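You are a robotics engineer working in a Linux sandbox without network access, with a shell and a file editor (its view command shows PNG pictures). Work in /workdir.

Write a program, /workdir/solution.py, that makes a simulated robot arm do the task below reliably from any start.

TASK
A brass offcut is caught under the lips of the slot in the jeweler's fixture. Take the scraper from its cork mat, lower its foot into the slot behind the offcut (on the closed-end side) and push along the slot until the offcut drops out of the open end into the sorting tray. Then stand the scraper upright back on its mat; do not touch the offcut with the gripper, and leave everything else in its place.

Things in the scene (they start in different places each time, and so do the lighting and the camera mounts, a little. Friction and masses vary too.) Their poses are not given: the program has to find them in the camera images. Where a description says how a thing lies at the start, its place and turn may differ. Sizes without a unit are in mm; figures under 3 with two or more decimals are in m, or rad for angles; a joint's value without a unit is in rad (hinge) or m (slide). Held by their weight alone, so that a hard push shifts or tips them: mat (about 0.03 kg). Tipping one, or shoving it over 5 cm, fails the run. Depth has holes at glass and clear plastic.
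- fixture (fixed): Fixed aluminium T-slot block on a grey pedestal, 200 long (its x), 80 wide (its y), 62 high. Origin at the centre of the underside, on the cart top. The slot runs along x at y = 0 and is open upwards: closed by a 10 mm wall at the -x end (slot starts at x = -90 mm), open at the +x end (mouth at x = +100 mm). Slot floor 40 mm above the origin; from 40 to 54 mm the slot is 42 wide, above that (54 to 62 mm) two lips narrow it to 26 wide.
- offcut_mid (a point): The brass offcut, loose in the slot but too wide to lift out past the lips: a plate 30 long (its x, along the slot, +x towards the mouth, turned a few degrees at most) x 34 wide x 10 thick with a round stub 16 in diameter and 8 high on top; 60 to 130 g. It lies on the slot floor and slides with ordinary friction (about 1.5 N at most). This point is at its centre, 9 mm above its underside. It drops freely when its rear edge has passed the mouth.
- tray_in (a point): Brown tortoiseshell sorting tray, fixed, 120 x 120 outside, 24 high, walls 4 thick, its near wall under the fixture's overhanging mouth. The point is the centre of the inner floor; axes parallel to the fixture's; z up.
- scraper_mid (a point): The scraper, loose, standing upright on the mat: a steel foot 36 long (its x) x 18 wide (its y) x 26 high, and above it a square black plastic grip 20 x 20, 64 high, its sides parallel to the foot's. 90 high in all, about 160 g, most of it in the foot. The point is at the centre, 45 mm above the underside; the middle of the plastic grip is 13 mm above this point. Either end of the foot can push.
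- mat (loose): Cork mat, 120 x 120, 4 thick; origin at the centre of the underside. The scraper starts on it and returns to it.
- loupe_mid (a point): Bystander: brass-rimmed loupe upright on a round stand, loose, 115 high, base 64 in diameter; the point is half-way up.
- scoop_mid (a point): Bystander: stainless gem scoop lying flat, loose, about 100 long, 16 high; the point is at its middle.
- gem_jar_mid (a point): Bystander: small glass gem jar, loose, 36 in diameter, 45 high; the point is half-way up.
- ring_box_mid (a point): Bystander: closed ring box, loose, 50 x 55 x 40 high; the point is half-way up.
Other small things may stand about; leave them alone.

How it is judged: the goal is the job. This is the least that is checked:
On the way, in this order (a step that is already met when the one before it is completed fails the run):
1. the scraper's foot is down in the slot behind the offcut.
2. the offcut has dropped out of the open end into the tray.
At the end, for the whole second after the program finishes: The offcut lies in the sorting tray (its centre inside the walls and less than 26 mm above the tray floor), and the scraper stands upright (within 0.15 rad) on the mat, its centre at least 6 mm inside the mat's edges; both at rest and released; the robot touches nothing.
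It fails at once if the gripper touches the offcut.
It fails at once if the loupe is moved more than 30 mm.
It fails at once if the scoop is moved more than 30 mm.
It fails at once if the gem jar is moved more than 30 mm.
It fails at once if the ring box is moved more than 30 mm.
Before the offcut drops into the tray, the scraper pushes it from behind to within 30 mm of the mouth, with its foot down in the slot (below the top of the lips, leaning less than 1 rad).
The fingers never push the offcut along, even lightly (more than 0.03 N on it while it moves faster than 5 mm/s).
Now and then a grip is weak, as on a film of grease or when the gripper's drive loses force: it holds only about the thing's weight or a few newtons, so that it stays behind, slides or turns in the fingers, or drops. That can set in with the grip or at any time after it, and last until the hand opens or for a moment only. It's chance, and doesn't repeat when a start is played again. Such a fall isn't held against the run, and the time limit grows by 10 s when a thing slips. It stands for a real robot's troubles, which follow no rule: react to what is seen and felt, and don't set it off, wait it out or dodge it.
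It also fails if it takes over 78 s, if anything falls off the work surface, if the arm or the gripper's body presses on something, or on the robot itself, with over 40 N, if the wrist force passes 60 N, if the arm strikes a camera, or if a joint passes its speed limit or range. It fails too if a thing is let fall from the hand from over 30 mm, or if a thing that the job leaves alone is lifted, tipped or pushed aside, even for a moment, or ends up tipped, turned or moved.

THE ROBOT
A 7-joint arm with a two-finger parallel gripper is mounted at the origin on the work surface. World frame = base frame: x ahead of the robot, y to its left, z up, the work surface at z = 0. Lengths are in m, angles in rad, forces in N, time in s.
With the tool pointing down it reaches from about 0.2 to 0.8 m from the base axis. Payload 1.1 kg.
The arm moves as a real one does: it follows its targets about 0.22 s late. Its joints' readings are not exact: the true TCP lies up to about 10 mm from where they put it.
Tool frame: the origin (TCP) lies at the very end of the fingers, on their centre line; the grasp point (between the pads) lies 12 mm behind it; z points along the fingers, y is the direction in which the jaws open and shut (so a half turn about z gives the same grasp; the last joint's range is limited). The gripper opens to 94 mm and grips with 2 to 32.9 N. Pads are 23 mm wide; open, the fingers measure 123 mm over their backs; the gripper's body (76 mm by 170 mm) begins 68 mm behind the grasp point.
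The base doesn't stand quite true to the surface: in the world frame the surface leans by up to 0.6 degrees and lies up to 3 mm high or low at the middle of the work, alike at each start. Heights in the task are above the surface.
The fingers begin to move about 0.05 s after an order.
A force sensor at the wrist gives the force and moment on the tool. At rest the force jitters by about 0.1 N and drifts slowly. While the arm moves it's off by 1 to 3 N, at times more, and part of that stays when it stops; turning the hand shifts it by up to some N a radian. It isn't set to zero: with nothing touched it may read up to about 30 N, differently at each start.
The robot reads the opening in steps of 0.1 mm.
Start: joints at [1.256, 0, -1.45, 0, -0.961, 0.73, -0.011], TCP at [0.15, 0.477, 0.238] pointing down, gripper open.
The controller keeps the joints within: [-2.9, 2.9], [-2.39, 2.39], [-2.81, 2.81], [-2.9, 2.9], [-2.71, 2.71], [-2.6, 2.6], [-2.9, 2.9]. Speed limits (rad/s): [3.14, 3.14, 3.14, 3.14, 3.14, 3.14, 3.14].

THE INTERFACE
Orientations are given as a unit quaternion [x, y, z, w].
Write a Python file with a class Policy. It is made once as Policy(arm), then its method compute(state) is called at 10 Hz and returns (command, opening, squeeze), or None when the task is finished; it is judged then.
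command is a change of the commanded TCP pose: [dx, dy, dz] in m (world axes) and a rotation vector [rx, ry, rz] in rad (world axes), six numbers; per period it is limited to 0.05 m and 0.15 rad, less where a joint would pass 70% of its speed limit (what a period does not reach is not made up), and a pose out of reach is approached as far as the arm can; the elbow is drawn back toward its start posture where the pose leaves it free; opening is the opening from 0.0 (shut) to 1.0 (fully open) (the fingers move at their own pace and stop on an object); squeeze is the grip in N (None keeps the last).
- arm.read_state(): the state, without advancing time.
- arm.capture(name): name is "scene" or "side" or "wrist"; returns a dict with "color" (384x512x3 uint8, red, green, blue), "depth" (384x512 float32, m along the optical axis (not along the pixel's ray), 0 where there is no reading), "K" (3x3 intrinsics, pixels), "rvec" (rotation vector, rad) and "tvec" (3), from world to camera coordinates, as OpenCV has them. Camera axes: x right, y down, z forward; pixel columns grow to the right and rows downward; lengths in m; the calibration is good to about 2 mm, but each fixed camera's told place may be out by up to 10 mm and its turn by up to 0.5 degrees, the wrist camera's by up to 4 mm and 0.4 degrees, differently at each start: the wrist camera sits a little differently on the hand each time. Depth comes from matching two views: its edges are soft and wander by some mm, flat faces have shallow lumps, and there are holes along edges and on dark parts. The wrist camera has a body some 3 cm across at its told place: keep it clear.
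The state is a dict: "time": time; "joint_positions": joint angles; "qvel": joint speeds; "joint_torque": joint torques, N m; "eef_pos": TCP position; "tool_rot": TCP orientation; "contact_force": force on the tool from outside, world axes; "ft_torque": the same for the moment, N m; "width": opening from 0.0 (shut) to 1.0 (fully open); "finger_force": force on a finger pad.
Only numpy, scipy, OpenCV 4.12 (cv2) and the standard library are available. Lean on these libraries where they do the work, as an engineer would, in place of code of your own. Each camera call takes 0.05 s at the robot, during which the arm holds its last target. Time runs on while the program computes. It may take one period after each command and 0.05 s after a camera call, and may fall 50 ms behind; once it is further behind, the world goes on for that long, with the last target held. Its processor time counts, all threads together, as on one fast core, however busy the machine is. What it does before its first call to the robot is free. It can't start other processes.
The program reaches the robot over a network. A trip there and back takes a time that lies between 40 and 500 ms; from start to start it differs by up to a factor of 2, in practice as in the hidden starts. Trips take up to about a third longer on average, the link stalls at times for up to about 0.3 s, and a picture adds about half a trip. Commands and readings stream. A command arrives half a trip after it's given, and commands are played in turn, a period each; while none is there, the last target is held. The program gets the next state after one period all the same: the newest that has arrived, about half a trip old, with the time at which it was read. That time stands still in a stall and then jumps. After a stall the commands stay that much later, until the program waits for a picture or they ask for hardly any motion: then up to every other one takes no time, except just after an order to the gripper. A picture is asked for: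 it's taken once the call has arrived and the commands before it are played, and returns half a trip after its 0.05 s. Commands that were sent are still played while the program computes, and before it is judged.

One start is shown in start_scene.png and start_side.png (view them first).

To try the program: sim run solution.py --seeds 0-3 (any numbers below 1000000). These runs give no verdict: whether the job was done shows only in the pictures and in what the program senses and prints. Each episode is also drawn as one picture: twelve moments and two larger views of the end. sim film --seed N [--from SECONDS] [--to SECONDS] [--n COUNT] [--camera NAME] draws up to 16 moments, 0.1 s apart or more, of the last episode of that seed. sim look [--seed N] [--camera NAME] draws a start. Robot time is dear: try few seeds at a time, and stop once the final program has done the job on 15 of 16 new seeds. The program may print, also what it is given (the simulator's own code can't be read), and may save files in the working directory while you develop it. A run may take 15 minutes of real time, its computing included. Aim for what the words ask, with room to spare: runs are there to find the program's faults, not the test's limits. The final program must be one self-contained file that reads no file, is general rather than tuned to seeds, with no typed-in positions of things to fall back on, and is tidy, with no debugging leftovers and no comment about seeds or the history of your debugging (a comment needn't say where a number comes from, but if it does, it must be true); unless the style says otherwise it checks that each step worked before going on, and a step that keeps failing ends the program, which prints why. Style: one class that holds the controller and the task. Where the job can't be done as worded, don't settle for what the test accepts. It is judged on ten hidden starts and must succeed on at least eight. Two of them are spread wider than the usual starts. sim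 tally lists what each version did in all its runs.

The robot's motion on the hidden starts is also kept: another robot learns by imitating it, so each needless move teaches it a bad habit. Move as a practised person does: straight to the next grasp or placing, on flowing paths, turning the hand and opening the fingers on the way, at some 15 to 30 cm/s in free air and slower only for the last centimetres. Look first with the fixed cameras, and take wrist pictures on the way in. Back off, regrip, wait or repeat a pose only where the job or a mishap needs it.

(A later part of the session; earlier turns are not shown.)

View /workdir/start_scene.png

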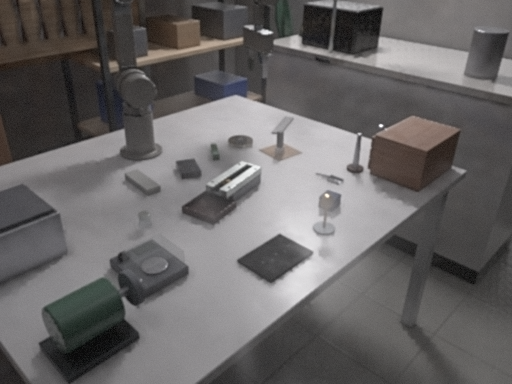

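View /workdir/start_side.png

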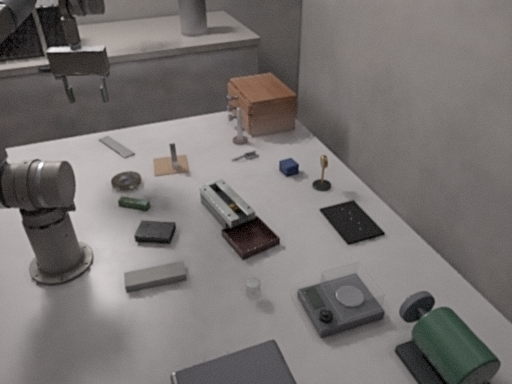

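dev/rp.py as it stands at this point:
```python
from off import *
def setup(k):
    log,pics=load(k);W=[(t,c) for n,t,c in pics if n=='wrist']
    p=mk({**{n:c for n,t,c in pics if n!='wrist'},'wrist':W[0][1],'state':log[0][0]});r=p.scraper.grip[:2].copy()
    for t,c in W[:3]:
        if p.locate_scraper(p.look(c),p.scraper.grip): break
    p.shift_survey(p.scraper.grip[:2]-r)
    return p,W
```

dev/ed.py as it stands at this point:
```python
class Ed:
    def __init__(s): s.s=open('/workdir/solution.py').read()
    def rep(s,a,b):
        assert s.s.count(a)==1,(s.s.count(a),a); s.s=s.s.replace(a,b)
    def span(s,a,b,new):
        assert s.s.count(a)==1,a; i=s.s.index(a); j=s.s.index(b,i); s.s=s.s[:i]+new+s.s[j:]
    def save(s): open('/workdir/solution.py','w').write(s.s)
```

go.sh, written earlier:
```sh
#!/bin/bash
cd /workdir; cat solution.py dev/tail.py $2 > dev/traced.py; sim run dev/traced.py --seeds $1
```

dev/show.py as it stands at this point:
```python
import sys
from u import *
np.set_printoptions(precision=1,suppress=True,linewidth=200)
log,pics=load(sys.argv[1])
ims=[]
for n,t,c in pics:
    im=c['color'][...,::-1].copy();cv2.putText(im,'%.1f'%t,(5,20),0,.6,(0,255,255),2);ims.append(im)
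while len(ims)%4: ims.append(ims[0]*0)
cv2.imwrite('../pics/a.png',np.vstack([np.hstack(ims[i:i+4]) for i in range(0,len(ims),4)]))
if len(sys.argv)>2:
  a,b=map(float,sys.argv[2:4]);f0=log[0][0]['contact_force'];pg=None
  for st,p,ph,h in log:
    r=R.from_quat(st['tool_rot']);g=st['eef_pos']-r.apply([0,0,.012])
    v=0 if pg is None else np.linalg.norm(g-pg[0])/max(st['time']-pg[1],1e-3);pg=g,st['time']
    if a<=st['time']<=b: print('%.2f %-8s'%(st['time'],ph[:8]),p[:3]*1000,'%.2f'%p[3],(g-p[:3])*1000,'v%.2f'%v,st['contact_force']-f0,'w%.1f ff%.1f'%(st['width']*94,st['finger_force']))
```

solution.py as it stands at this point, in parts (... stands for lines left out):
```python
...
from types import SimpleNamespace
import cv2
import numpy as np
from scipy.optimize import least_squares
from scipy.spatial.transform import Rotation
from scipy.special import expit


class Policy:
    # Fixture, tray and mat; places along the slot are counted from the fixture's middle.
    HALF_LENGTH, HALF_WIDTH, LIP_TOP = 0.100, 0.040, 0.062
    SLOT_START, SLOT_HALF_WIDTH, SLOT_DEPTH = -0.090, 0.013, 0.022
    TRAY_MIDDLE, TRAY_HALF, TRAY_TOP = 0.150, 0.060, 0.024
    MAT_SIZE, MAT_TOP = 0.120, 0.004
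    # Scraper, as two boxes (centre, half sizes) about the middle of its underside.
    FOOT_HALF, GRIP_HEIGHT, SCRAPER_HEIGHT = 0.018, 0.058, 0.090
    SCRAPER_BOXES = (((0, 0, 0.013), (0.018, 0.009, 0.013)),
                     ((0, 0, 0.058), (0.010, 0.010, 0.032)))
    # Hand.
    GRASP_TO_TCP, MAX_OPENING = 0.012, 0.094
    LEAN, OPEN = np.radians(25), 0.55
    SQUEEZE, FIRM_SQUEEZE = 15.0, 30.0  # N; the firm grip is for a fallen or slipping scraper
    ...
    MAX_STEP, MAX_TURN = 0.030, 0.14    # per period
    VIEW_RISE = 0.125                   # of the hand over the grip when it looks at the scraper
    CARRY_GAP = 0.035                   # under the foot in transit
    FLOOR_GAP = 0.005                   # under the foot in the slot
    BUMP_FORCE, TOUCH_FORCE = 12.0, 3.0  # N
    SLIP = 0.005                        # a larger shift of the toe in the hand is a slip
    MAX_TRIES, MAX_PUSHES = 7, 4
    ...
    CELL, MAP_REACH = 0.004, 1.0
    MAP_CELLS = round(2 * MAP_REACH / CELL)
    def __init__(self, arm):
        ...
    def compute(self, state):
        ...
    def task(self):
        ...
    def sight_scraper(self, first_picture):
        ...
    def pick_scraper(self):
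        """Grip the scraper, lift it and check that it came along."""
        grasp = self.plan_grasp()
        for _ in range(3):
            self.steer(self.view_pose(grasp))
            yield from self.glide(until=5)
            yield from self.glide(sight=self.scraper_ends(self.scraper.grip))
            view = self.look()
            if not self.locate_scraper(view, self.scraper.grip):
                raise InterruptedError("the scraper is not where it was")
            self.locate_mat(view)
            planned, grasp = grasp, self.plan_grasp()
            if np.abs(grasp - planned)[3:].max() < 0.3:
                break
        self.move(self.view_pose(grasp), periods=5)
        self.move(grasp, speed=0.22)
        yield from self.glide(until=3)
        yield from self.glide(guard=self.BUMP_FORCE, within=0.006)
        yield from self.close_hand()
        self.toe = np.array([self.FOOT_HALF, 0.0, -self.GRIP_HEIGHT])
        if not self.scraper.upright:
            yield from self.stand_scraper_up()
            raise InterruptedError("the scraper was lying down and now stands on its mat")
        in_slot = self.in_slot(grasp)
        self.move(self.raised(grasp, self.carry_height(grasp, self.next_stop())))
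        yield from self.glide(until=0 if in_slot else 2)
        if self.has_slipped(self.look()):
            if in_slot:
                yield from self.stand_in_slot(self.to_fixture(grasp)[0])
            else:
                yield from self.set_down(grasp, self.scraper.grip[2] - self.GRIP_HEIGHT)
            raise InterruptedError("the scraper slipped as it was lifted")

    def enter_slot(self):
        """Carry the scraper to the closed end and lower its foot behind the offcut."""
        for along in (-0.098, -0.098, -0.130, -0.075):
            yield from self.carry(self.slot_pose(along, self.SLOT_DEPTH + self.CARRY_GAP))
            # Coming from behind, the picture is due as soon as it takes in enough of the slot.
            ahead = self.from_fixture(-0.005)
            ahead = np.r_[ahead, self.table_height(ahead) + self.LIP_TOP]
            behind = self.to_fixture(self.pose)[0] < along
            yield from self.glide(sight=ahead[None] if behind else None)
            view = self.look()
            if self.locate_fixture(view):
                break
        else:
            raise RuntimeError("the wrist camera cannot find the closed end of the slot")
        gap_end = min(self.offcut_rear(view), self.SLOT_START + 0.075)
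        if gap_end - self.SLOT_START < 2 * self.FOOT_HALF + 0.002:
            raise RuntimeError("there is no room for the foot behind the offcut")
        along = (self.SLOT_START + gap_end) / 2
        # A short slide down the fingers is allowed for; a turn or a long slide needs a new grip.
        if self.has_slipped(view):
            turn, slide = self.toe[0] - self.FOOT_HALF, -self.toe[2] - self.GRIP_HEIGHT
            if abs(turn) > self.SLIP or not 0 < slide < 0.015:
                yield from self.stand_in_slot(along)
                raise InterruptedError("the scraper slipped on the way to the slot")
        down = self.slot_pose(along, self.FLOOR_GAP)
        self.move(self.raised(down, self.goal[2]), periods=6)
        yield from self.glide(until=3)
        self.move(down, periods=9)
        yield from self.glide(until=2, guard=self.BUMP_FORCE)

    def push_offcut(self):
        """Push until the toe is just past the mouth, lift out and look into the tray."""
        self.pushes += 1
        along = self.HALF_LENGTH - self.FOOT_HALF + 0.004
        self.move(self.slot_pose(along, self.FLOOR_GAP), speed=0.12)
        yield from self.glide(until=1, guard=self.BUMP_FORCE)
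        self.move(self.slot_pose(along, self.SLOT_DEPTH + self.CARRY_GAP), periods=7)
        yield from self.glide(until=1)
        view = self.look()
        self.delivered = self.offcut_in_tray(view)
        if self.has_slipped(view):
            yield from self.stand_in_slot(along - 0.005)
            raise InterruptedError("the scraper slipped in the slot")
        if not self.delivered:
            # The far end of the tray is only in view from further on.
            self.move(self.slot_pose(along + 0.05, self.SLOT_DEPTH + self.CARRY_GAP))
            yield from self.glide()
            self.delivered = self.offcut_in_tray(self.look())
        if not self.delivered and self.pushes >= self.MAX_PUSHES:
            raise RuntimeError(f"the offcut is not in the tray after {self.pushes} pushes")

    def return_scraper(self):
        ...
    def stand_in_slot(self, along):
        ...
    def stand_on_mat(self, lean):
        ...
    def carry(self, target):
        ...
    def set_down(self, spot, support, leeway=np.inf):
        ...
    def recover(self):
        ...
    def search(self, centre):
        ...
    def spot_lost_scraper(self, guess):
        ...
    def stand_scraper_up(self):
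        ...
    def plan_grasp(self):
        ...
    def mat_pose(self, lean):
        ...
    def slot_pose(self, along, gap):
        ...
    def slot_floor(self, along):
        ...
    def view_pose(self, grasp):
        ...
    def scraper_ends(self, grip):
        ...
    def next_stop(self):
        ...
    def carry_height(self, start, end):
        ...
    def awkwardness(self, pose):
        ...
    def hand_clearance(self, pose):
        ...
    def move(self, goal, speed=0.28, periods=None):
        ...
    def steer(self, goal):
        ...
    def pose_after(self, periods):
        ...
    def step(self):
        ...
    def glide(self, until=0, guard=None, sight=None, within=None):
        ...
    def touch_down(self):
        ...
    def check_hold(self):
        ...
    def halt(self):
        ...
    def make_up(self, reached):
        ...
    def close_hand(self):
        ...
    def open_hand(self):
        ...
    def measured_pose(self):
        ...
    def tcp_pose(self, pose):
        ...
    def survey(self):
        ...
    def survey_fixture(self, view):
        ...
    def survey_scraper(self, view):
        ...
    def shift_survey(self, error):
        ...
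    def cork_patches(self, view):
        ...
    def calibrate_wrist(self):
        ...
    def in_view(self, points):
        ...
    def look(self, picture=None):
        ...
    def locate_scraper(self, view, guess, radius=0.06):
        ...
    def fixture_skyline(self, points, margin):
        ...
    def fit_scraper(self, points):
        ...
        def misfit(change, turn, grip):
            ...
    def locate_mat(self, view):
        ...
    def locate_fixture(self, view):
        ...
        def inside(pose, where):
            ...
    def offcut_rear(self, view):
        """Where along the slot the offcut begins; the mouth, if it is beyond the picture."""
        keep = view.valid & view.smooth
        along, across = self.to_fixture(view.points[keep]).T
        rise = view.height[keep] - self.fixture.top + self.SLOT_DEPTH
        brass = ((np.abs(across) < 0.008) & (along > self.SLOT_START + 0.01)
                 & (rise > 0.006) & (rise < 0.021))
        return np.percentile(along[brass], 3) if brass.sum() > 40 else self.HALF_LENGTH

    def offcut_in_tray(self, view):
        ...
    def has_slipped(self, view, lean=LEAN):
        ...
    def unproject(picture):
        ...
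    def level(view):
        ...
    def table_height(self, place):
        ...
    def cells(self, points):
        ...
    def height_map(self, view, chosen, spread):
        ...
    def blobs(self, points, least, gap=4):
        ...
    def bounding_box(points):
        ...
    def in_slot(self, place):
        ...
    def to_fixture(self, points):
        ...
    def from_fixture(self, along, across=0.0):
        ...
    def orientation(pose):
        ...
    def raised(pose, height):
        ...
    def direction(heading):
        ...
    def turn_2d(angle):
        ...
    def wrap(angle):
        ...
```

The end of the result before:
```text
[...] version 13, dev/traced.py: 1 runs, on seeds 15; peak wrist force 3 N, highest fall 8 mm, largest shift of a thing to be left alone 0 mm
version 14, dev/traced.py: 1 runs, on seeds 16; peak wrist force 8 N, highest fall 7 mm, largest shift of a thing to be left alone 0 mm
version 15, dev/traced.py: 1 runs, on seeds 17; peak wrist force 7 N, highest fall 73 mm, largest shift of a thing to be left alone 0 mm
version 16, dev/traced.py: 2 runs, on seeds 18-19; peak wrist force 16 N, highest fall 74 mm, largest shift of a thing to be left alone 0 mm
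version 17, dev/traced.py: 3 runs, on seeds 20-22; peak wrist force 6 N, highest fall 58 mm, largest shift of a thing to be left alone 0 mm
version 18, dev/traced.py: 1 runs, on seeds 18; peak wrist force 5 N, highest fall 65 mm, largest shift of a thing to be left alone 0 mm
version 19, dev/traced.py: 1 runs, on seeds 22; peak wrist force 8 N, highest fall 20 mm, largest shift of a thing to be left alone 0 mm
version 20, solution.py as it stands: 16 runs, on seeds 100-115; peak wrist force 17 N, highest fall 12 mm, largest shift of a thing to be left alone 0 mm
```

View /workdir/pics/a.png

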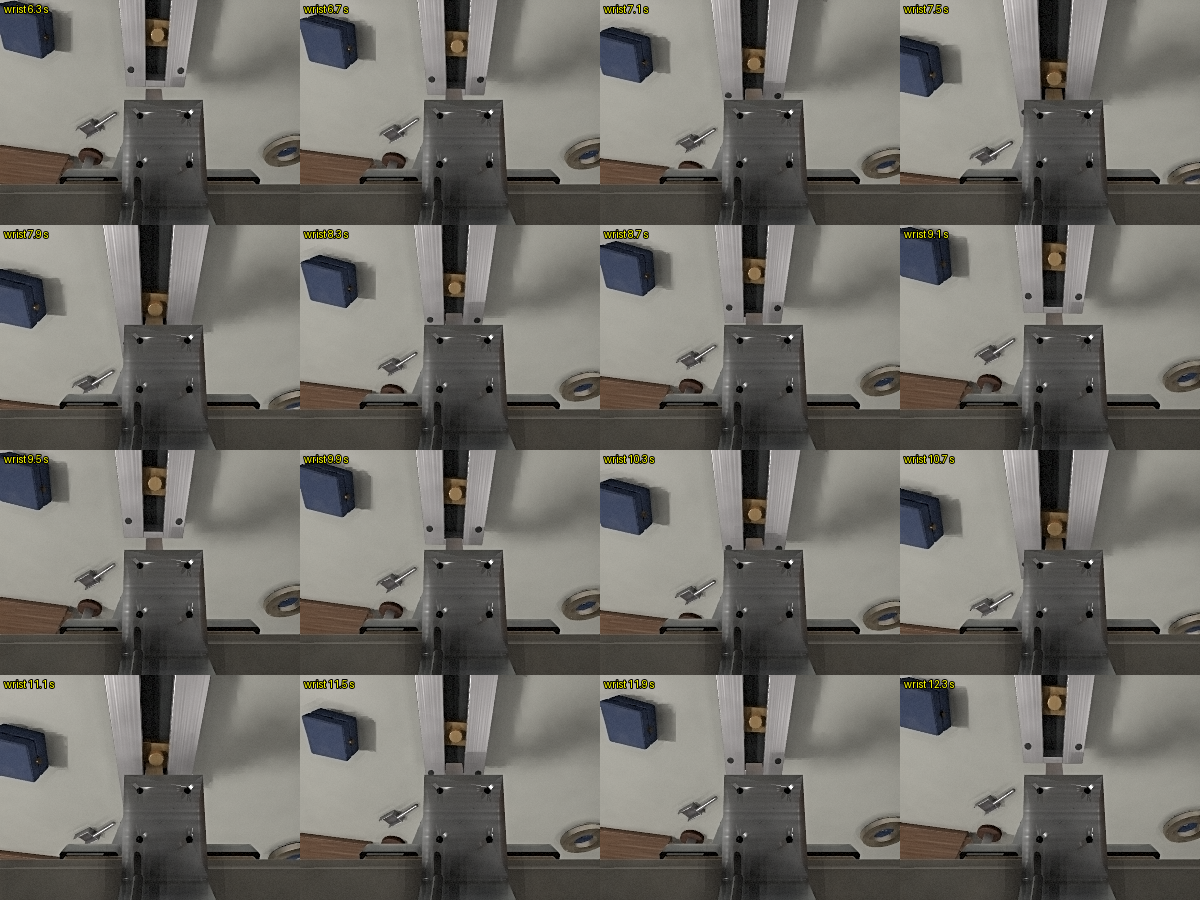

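```bash
cd /workdir/dev; python3 - <<'E'
from rp import *
for k in('r011','r019','r023','r018','r010','r022','r024'):
    p,W=setup(k)
    for t,c in W[2:]:
        v=p.look(c)
        if p.locate_fixture(v):
            kp=v.valid&v.smooth;a,b=p.to_fixture(v.points[kp]).T;r=v.height[kp]-p.fixture.top+.022
            m=(abs(b)<.009)&(a>-.08)&(r>.0165)&(r<.021)
            w=(abs(b)<.008)&(a<-.08)&(a>-.095)&(r>.004)&(r<.018)
            if m.sum()>250 and p.offcut_rear(v)<.05: print(k,round(t,1),'rear %.1f from stub %.1f wall %.1f'%(p.offcut_rear(v)*1e3,np.percentile(a[m],[2,98]).mean()*1e3-15,np.median(a[w])*1e3 if w.sum() else 0))
for k in('r005','r008','r010','r011'):
    log,_=load(k);I=[i for i,l in enumerate(log) if l[2]=='push_offcut'];e=log[I[0]-1][1];d=np.array([np.cos(e[3]),np.sin(e[3])]);zf=log[I[0]+5][1][2]
    g=np.array([l[0]['eef_pos']-R.from_quat(l[0]['tool_rot']).apply([0,0,.012]) for l in log[I[0]-1:I[0]+8]])
    print(k,((g[:,:2]-e[:2])@d*1e3).round(1),((g[:,2]-zf)*1e3+5).round(1))
E
```

```text
r011 10.4 rear -41.6 from stub -43.4 wall -92.0
r011 13.6 rear -47.0 from stub -49.5 wall 0.0
r011 27.2 rear -42.3 from stub -43.6 wall -92.5
r019 7.3 rear -23.0 from stub -25.4 wall -91.8
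r023 6.4 rear -22.7 from stub -27.0 wall -91.3
r005 [-5.3 -1.4  0.3  0.1 -0.1  1.6  4.7  8.9 15.4] [45.3 38.8 31.7 22.6 14.9 10.1  6.7  3.4  3.4]
r008 [-7.2 -2.7 -1.2 -1.  -0.6  1.   4.   8.6 14.9] [42.  35.3 30.3 24.4 17.7 11.   7.9  6.4  4.8]
r010 [-5.3 -2.  -0.8 -0.4 -0.4  1.   4.   8.5 14. ] [51.5 42.2 32.3 22.6 14.7  9.8  7.5  6.1  4.8]
r011 [-3.3 -0.7 -0.3 -0.5 -0.3  1.4  3.5  9.  14.5] [45.  38.7 29.4 20.4 13.8  9.6  7.9  5.   3. ]
```

```bash
cd /workdir/dev; python3 - <<'E'
from ed import Ed
e=Ed()
e.rep('''        if gap_end - self.SLOT_START < 2 * self.FOOT_HALF + 0.002:
''','''        spare = gap_end - self.SLOT_START - 2 * self.FOOT_HALF
        if spare < 0:
''')
e.rep('''        yield from self.glide(until=3)
        self.move(down, periods=9)
        yield from self.glide(until=2, guard=self.BUMP_FORCE)
''','''        # With room to spare the descent flows into the push; in a tight gap it goes straight down.
        tight = spare < 0.014
        yield from self.glide(until=1 if tight else 3)
        self.move(down, periods=9)
        yield from self.glide(until=0 if tight else 2, guard=self.BUMP_FORCE)
''')
e.rep('''        return np.percentile(along[brass], 3) if brass.sum() > 40 else self.HALF_LENGTH''','''        # The depth's smeared edge hides the last few mm.
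        return np.percentile(along[brass], 3) - 0.003 if brass.sum() > 40 else self.HALF_LENGTH''')
e.save()
E
./go.sh 115
```

```text
seed 115: ran (16.27 s)
  peaks (forces smoothed over 0.04 s; joint_speed as a share of its limit): {'wrist_N': 2.91, 'joint_speed': 0.27}
  printed:
    1.5 scraper True (array([0.4871, 0.3301, 0.0566]), 174, array([ 0.02  , -0.0028,  0.9998]))
    2.1 scraper True (array([0.4845, 0.3317, 0.057 ]), 174, array([ 0.0014, -0.0045,  1.    ]))
    4.5 toe [ 18.    0.2 -58.9] False
    6.0 fixture True [0.5685 0.0981] -1.379 rear -0.052
    6.0 toe [ 18.1   0.4 -59.3] False
       tray True mouth 98.0 lateral 1.0 track -1.2..0.5 floor dz -0.7
    10.3 toe [ 18.    0.3 -59.8] False
    12.2 toe [ 18.1   0.4 -59.8] False
    14.7 scraper True (array([0.5001, 0.3515, 0.0565]), 101, array([0.0094, 0.0025, 1.    ]))
    Done: the offcut is in the tray and the scraper stands on its mat.
    r028 pick_scraper@1.5 close_hand@3.6 enter_slot@4.5 push_offcut@7.6 return_scraper@10.3 set_down@12.2
seed 115 drawn, picture: /workdir/pics/film_55_115.png
1 run
```

```bash
cd /workdir/dev; python3 - <<'E'
from ed import Ed
e=Ed()
e.rep("        if spare < 0:\n","        if spare < -0.004:\n")
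e.span('''        down = self.slot_pose(along, self.FLOOR_GAP)''','''    def push_offcut''','''        if spare < 0.012:
            yield from self.enter_tight_gap(along)
            return
        down = self.slot_pose(along, self.FLOOR_GAP)
        self.move(self.raised(down, self.goal[2]), periods=6)
        yield from self.glide(until=3)
        self.move(down, periods=9)
        yield from self.glide(until=2, guard=self.BUMP_FORCE)

    def enter_tight_gap(self, along):
        """Pass the end wall's top a little ahead, then the offcut's lower plate a little behind."""
        between = (self.SLOT_DEPTH + self.PLATE_HEIGHT) / 2
        entry = self.slot_pose(along + 0.003, between)
        self.move(self.raised(entry, self.goal[2]), periods=6)
        yield from self.glide(until=2)
        self.move(entry, periods=7)
        yield from self.glide(until=1, guard=self.BUMP_FORCE)
        behind = max(along - 0.003, self.SLOT_START + self.FOOT_HALF)
        self.move(self.slot_pose(behind, between), periods=4)
        yield from self.glide(until=1, guard=self.BUMP_FORCE)
        self.move(self.slot_pose(behind, self.FLOOR_GAP), periods=4)
        yield from self.glide(guard=self.BUMP_FORCE)

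''')
e.rep("    MAT_SIZE, MAT_TOP = 0.120, 0.004\n","    MAT_SIZE, MAT_TOP = 0.120, 0.004\n    PLATE_HEIGHT = 0.010                # of the offcut, without its stub\n")
e.save()
E
./go.sh 115 | grep -v -e toe -e scraper\ T; ./go.sh 8| grep -v -e toe -e scraper\ T; python3 show.py r029 6.5 9.3; awk 'length>100{print FILENAME": "FNR}' ../solution.py
```

```text
seed 115: ran (16.57 s)
  peaks (forces smoothed over 0.04 s; joint_speed as a share of its limit): {'wrist_N': 2.91, 'joint_speed': 0.27}
  printed:
    6.0 fixture True [0.5685 0.0981] -1.379 rear -0.052
       tray True mouth 97.9 lateral 0.7 track -1.2..0.5 floor dz -0.7
    Done: the offcut is in the tray and the scraper stands on its mat.
    r029 pick_scraper@1.5 close_hand@3.6 enter_slot@4.5 push_offcut@7.9 return_scraper@10.6 set_down@12.5
seed 115 drawn, picture: /workdir/pics/film_56_115.png
1 run
seed 8: ran (17.02 s)
  peaks (forces smoothed over 0.04 s; joint_speed as a share of its limit): {'wrist_N': 2.93, 'joint_speed': 0.24}
  printed:
    6.3 fixture True [0.547  0.0147] -1.399 rear -0.044
       tray True mouth 98.2 lateral 1.0 track -1.9..1.0 floor dz 0.9
    Done: the offcut is in the tray and the scraper stands on its mat.
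    r030 pick_scraper@1.7 close_hand@4.2 enter_slot@5.1 push_offcut@8.2 return_scraper@10.9 set_down@12.7
seed 8 drawn, picture: /workdir/pics/film_57_8.png
1 run
6.58 enter_sl [555.  166.8 147.9] -1.38 [-1.8 23.2  3.9] v0.03 [ 3.2 -0.4 -1.6] w20.0 ff15.0
6.68 enter_sl [555.2 164.7 142.1] -1.38 [-0.2 20.   9.8] v0.05 [ 2.8  0.  -1.6] w20.0 ff15.0
6.78 enter_sl [555.2 164.7 134. ] -1.38 [ 0.5 14.  17.8] v0.06 [ 3.  -0.8 -2. ] w20.0 ff15.0
6.88 enter_sl [555.2 164.7 125.3] -1.38 [ 0.2  8.5 26.5] v0.06 [ 3.4 -0.8 -2. ] w20.0 ff15.0
6.98 enter_sl [555.2 164.7 117.3] -1.38 [ 0.9  4.6 32.7] v0.04 [ 3.9 -0.7 -1.2] w20.0 ff15.0
7.08 enter_sl [555.2 164.7 111.4] -1.38 [ 1.4  2.8 33.4] v0.06 [ 3.5 -0.8 -1.2] w20.0 ff15.0
7.18 enter_sl [555.1 165.4 109.1] -1.38 [-0.1  1.  26.3] v0.10 [ 3.1 -1.3 -1.2] w20.0 ff15.0
7.28 enter_sl [554.8 166.7 109.1] -1.38 [-0.2 -0.9 17.5] v0.10 [ 3.4 -0.9 -2. ] w20.0 ff15.0
7.38 enter_sl [554.5 168.1 109.1] -1.38 [ 0.1 -2.6  9.7] v0.08 [ 3.4 -0.7 -2.2] w20.0 ff15.0
7.48 enter_sl [554.4 168.7 107.4] -1.38 [ 0.4 -3.5  6. ] v0.05 [ 3.  -0.8 -1.8] w20.0 ff15.0
7.58 enter_sl [554.4 168.7 103.6] -1.38 [ 0.7 -3.6  7.6] v0.02 [ 3.3 -0.3 -1.4] w20.0 ff15.0
7.68 enter_sl [554.4 168.7  99.9] -1.38 [ 1.1 -3.7 10.6] v0.01 [ 3.  -0.3 -1.5] w20.0 ff15.0
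7.78 enter_sl [554.4 168.7  98.1] -1.38 [ 1.4 -3.7 11.3] v0.01 [ 3.1 -0.4 -1.5] w20.0 ff15.0
7.88 push_off [554.6 167.8  98.1] -1.38 [ 1.3 -2.7  8.8] v0.02 [ 3.1 -0.3 -1.5] w20.0 ff15.0
7.98 push_off [555.1 165.1  98.1] -1.38 [0.2 1.1 5.4] v0.04 [ 3.8 -0.5 -1.6] w20.0 ff15.0
8.08 push_off [556.  160.7  98.1] -1.38 [-1.2  6.4  2.6] v0.03 [ 3.3 -0.8 -1.8] w20.0 ff15.0
8.18 push_off [557.1 154.9  98.1] -1.38 [-2.6 12.4  1.2] v0.02 [ 3.2 -0.7 -1.8] w20.0 ff15.0
8.28 push_off [558.5 147.9  98.1] -1.38 [-4.  19.4  0.6] v0.01 [ 3.3 -0.9 -1.7] w20.0 ff15.0
8.38 push_off [560.  139.8  98. ] -1.38 [-5.7 27.4 -0.1] v0.01 [ 2.8  0.3 -1.5] w20.0 ff15.0
8.48 push_off [561.8 130.9  98. ] -1.38 [-6.7 32.5 -1.1] v0.04 [ 3.6 -0.2 -1.2] w20.0 ff15.0
8.58 push_off [563.7 121.2  98. ] -1.38 [-8.1 35.4 -2. ] v0.07 [ 3.2 -0.1 -1.7] w20.0 ff15.0
8.68 push_off [565.6 111.1  98. ] -1.38 [-7.9 37.8 -1. ] v0.08 [ 2.7 -0.5 -1.9] w20.0 ff15.0
8.78 push_off [567.7 100.5  97.9] -1.38 [-7.4 39.8  0.3] v0.09 [ 2.9 -0.1 -2.3] w20.0 ff15.0
8.88 push_off [569.8  89.9  97.9] -1.38 [-7.3 40.3  0.7] v0.10 [ 3.7 -0.2 -2.2] w20.0 ff15.0
8.97 push_off [571.8  79.2  97.9] -1.38 [-7.6 41.7  0.8] v0.10 [ 2.5 -0.6 -1.5] w20.0 ff15.0
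9.08 push_off [573.9  68.8  97.8] -1.38 [-7.4 40.9  0.9] v0.11 [ 3.4 -0.4 -1.9] w20.0 ff15.0
9.18 push_off [575.8  58.7  97.8] -1.38 [-7.4 40.4  0.9] v0.11 [ 3.6 -0.3 -1.8] w20.0 ff15.0
9.28 push_off [577.7  49.2  97.8] -1.38 [-7.2 39.3  0.9] v0.11 [ 2.7 -0.3 -1.9] w20.0 ff15.0
```

```bash
cd /workdir/dev; python3 - <<'E'
from ed import Ed
e=Ed()
e.span('''        if spare < 0.012:''','''    def push_offcut''','''        # With room to spare the descent flows into the push; in a tight gap it goes straight down.
        tight = spare < 0.014
        down = self.slot_pose(along, self.FLOOR_GAP)
        self.move(self.raised(down, self.goal[2]), periods=6)
        yield from self.glide(until=1 if tight else 3)
        self.move(down, periods=9)
        yield from self.glide(until=0 if tight else 2, guard=self.BUMP_FORCE)

''')
e.rep("    PLATE_HEIGHT = 0.010                # of the offcut, without its stub\n","")
e.rep("3) - 0.003 if brass","3) - 0.002 if brass")
e.save()
E
cd /workdir; awk 'length>100{print FILENAME": "FNR}' solution.py; grep -n -i -E "seed|debug|open\(|pickle" solution.py; sim run solution.py --seeds 200-207 | grep -v -e drawn -e printed
```

```text
seed 200: ran (29.1 s)
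  peaks (forces smoothed over 0.04 s; joint_speed as a share of its limit): {'wrist_N': 9.27, 'joint_speed': 0.33}
    13.2 s: the scraper slipped in the slot.
    Done: the offcut is in the tray and the scraper stands on its mat.
seed 201: ran (17.71 s)
  peaks (forces smoothed over 0.04 s; joint_speed as a share of its limit): {'wrist_N': 3.3, 'joint_speed': 0.25}
    Done: the offcut is in the tray and the scraper stands on its mat.
seed 202: ran (17.62 s)
  peaks (forces smoothed over 0.04 s; joint_speed as a share of its limit): {'wrist_N': 5.68, 'joint_speed': 0.24}
    Done: the offcut is in the tray and the scraper stands on its mat.
seed 203: ran (17.81 s)
  peaks (forces smoothed over 0.04 s; joint_speed as a share of its limit): {'wrist_N': 6.02, 'joint_speed': 0.29}
    Done: the offcut is in the tray and the scraper stands on its mat.
seed 204: ran (16.8 s)
  peaks (forces smoothed over 0.04 s; joint_speed as a share of its limit): {'wrist_N': 5.59, 'joint_speed': 0.34}
    Done: the offcut is in the tray and the scraper stands on its mat.
seed 205: ran (17.53 s)
  peaks (forces smoothed over 0.04 s; joint_speed as a share of its limit): {'wrist_N': 5.19, 'joint_speed': 0.29}
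    Done: the offcut is in the tray and the scraper stands on its mat.
seed 206: ran (18.72 s)
  peaks (forces smoothed over 0.04 s; joint_speed as a share of its limit): {'wrist_N': 3.17, 'joint_speed': 0.3}
    Done: the offcut is in the tray and the scraper stands on its mat.
seed 207: ran (16.97 s)
  peaks (forces smoothed over 0.04 s; joint_speed as a share of its limit): {'wrist_N': 2.69, 'joint_speed': 0.27}
    Done: the offcut is in the tray and the scraper stands on its mat.
8 run
```

```bash
cd /workdir; sim run solution.py --seeds 208-215 | grep -v -e drawn -e printed; sim tally | tail -1; python3 - <<'E'
import cv2,glob,numpy as np
T=[]
for s in range(200,216):
    im=cv2.imread(glob.glob('pics/film_*_%d.png'%s)[0])[675:,600:];im=cv2.resize(im[40:400,60:540],None,fx=1,fy=1);cv2.putText(im,str(s),(10,30),0,1,(0,255,255),2);T.append(im)
cv2.imwrite('pics/a.png',np.vstack([np.hstack(T[i:i+4]) for i in range(0,16,4)]))
E
cp $(sim film --seed 200 --from 9 --to 24 --n 16 --camera wrist | sed 's/picture: //') pics/b.png
```

View /workdir/pics/a.png

View /workdir/pics/b.png

```text
seed 208: ran (17.47 s)
  peaks (forces smoothed over 0.04 s; joint_speed as a share of its limit): {'wrist_N': 3.21, 'joint_speed': 0.3}
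    Done: the offcut is in the tray and the scraper stands on its mat.
seed 209: ran (16.67 s)
  peaks (forces smoothed over 0.04 s; joint_speed as a share of its limit): {'wrist_N': 7.98, 'joint_speed': 0.34}
    Done: the offcut is in the tray and the scraper stands on its mat.
seed 210: ran (17.06 s)
  peaks (forces smoothed over 0.04 s; joint_speed as a share of its limit): {'wrist_N': 6.66, 'joint_speed': 0.23}
    Done: the offcut is in the tray and the scraper stands on its mat.
seed 211: ran (17.27 s)
  peaks (forces smoothed over 0.04 s; joint_speed as a share of its limit): {'wrist_N': 6.05, 'joint_speed': 0.3}
    Done: the offcut is in the tray and the scraper stands on its mat.
seed 212: ran (17.08 s)
  peaks (forces smoothed over 0.04 s; joint_speed as a share of its limit): {'wrist_N': 2.86, 'joint_speed': 0.25}
    Done: the offcut is in the tray and the scraper stands on its mat.
seed 213: ran (17.05 s)
  peaks (forces smoothed over 0.04 s; joint_speed as a share of its limit): {'wrist_N': 6.18, 'joint_speed': 0.3}
    Done: the offcut is in the tray and the scraper stands on its mat.
seed 214: ran (18.6 s)
  peaks (forces smoothed over 0.04 s; joint_speed as a share of its limit): {'wrist_N': 2.77, 'joint_speed': 0.38}
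    Done: the offcut is in the tray and the scraper stands on its mat.
seed 215: ran (16.4 s)
  peaks (forces smoothed over 0.04 s; joint_speed as a share of its limit): {'wrist_N': 6.65, 'joint_speed': 0.19}
    Done: the offcut is in the tray and the scraper stands on its mat.
8 run
version 23, solution.py as it stands: 16 runs, on seeds 200-215; peak wrist force 9 N, highest fall 12 mm, largest shift of a thing to be left alone 0 mm
```

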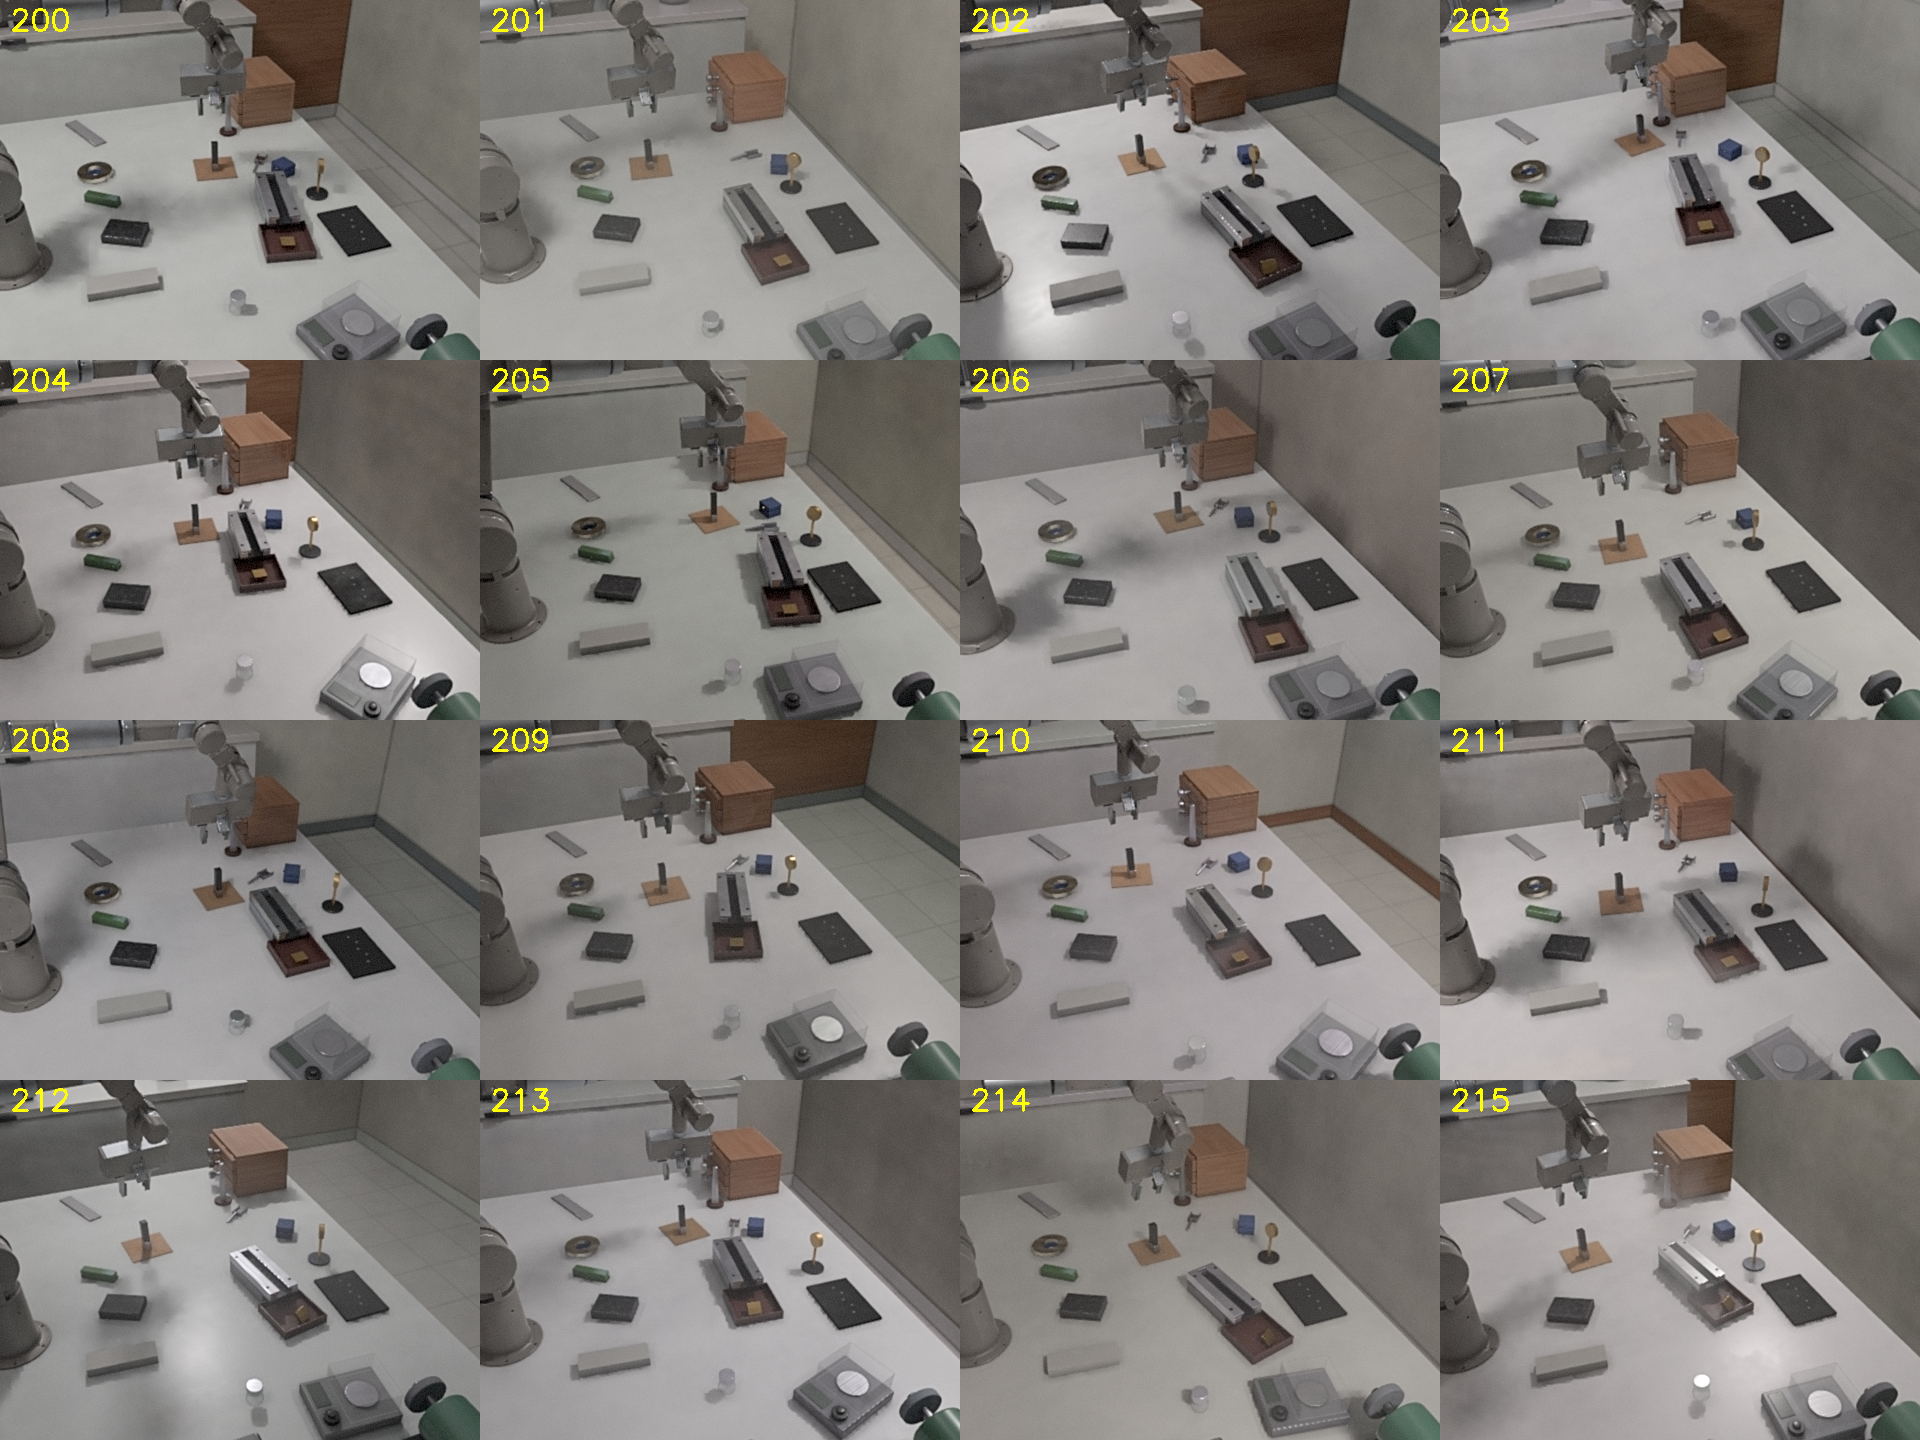

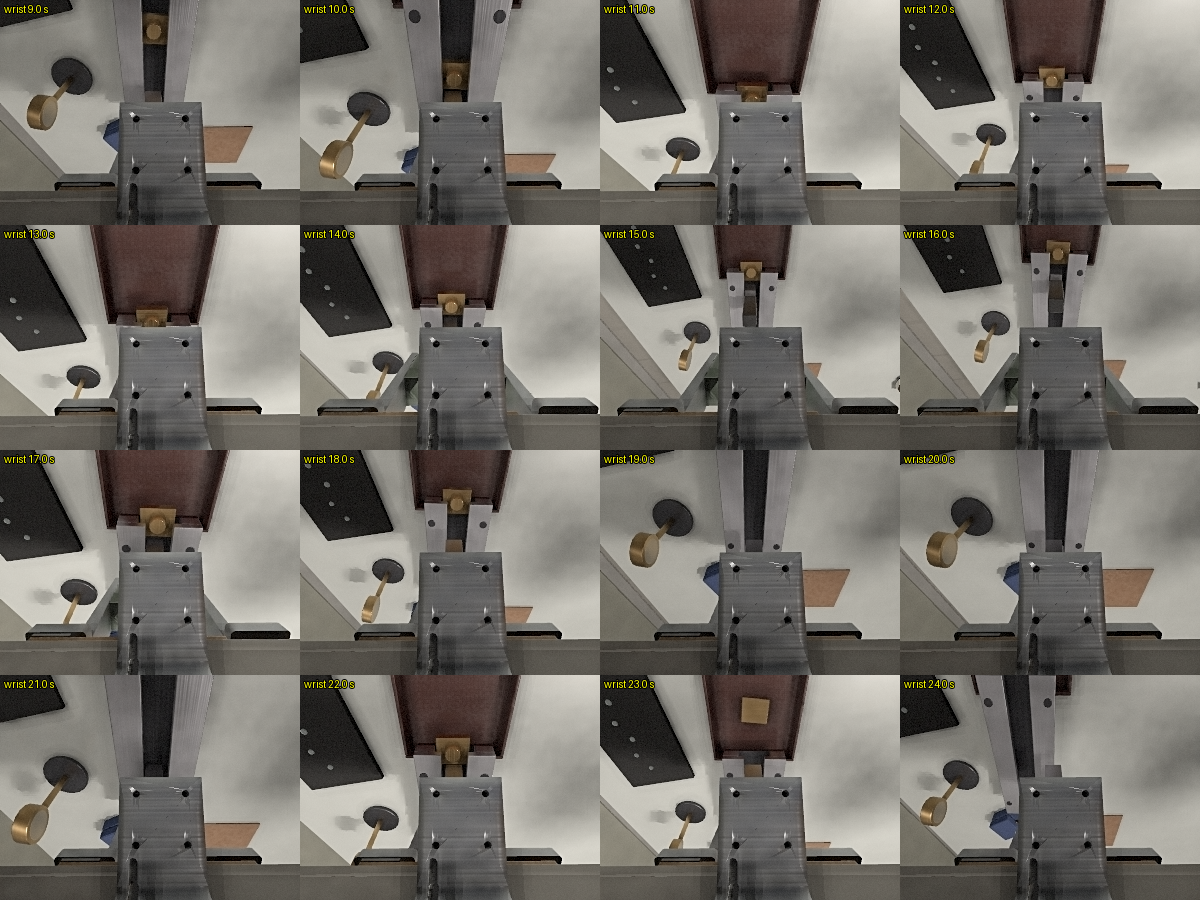

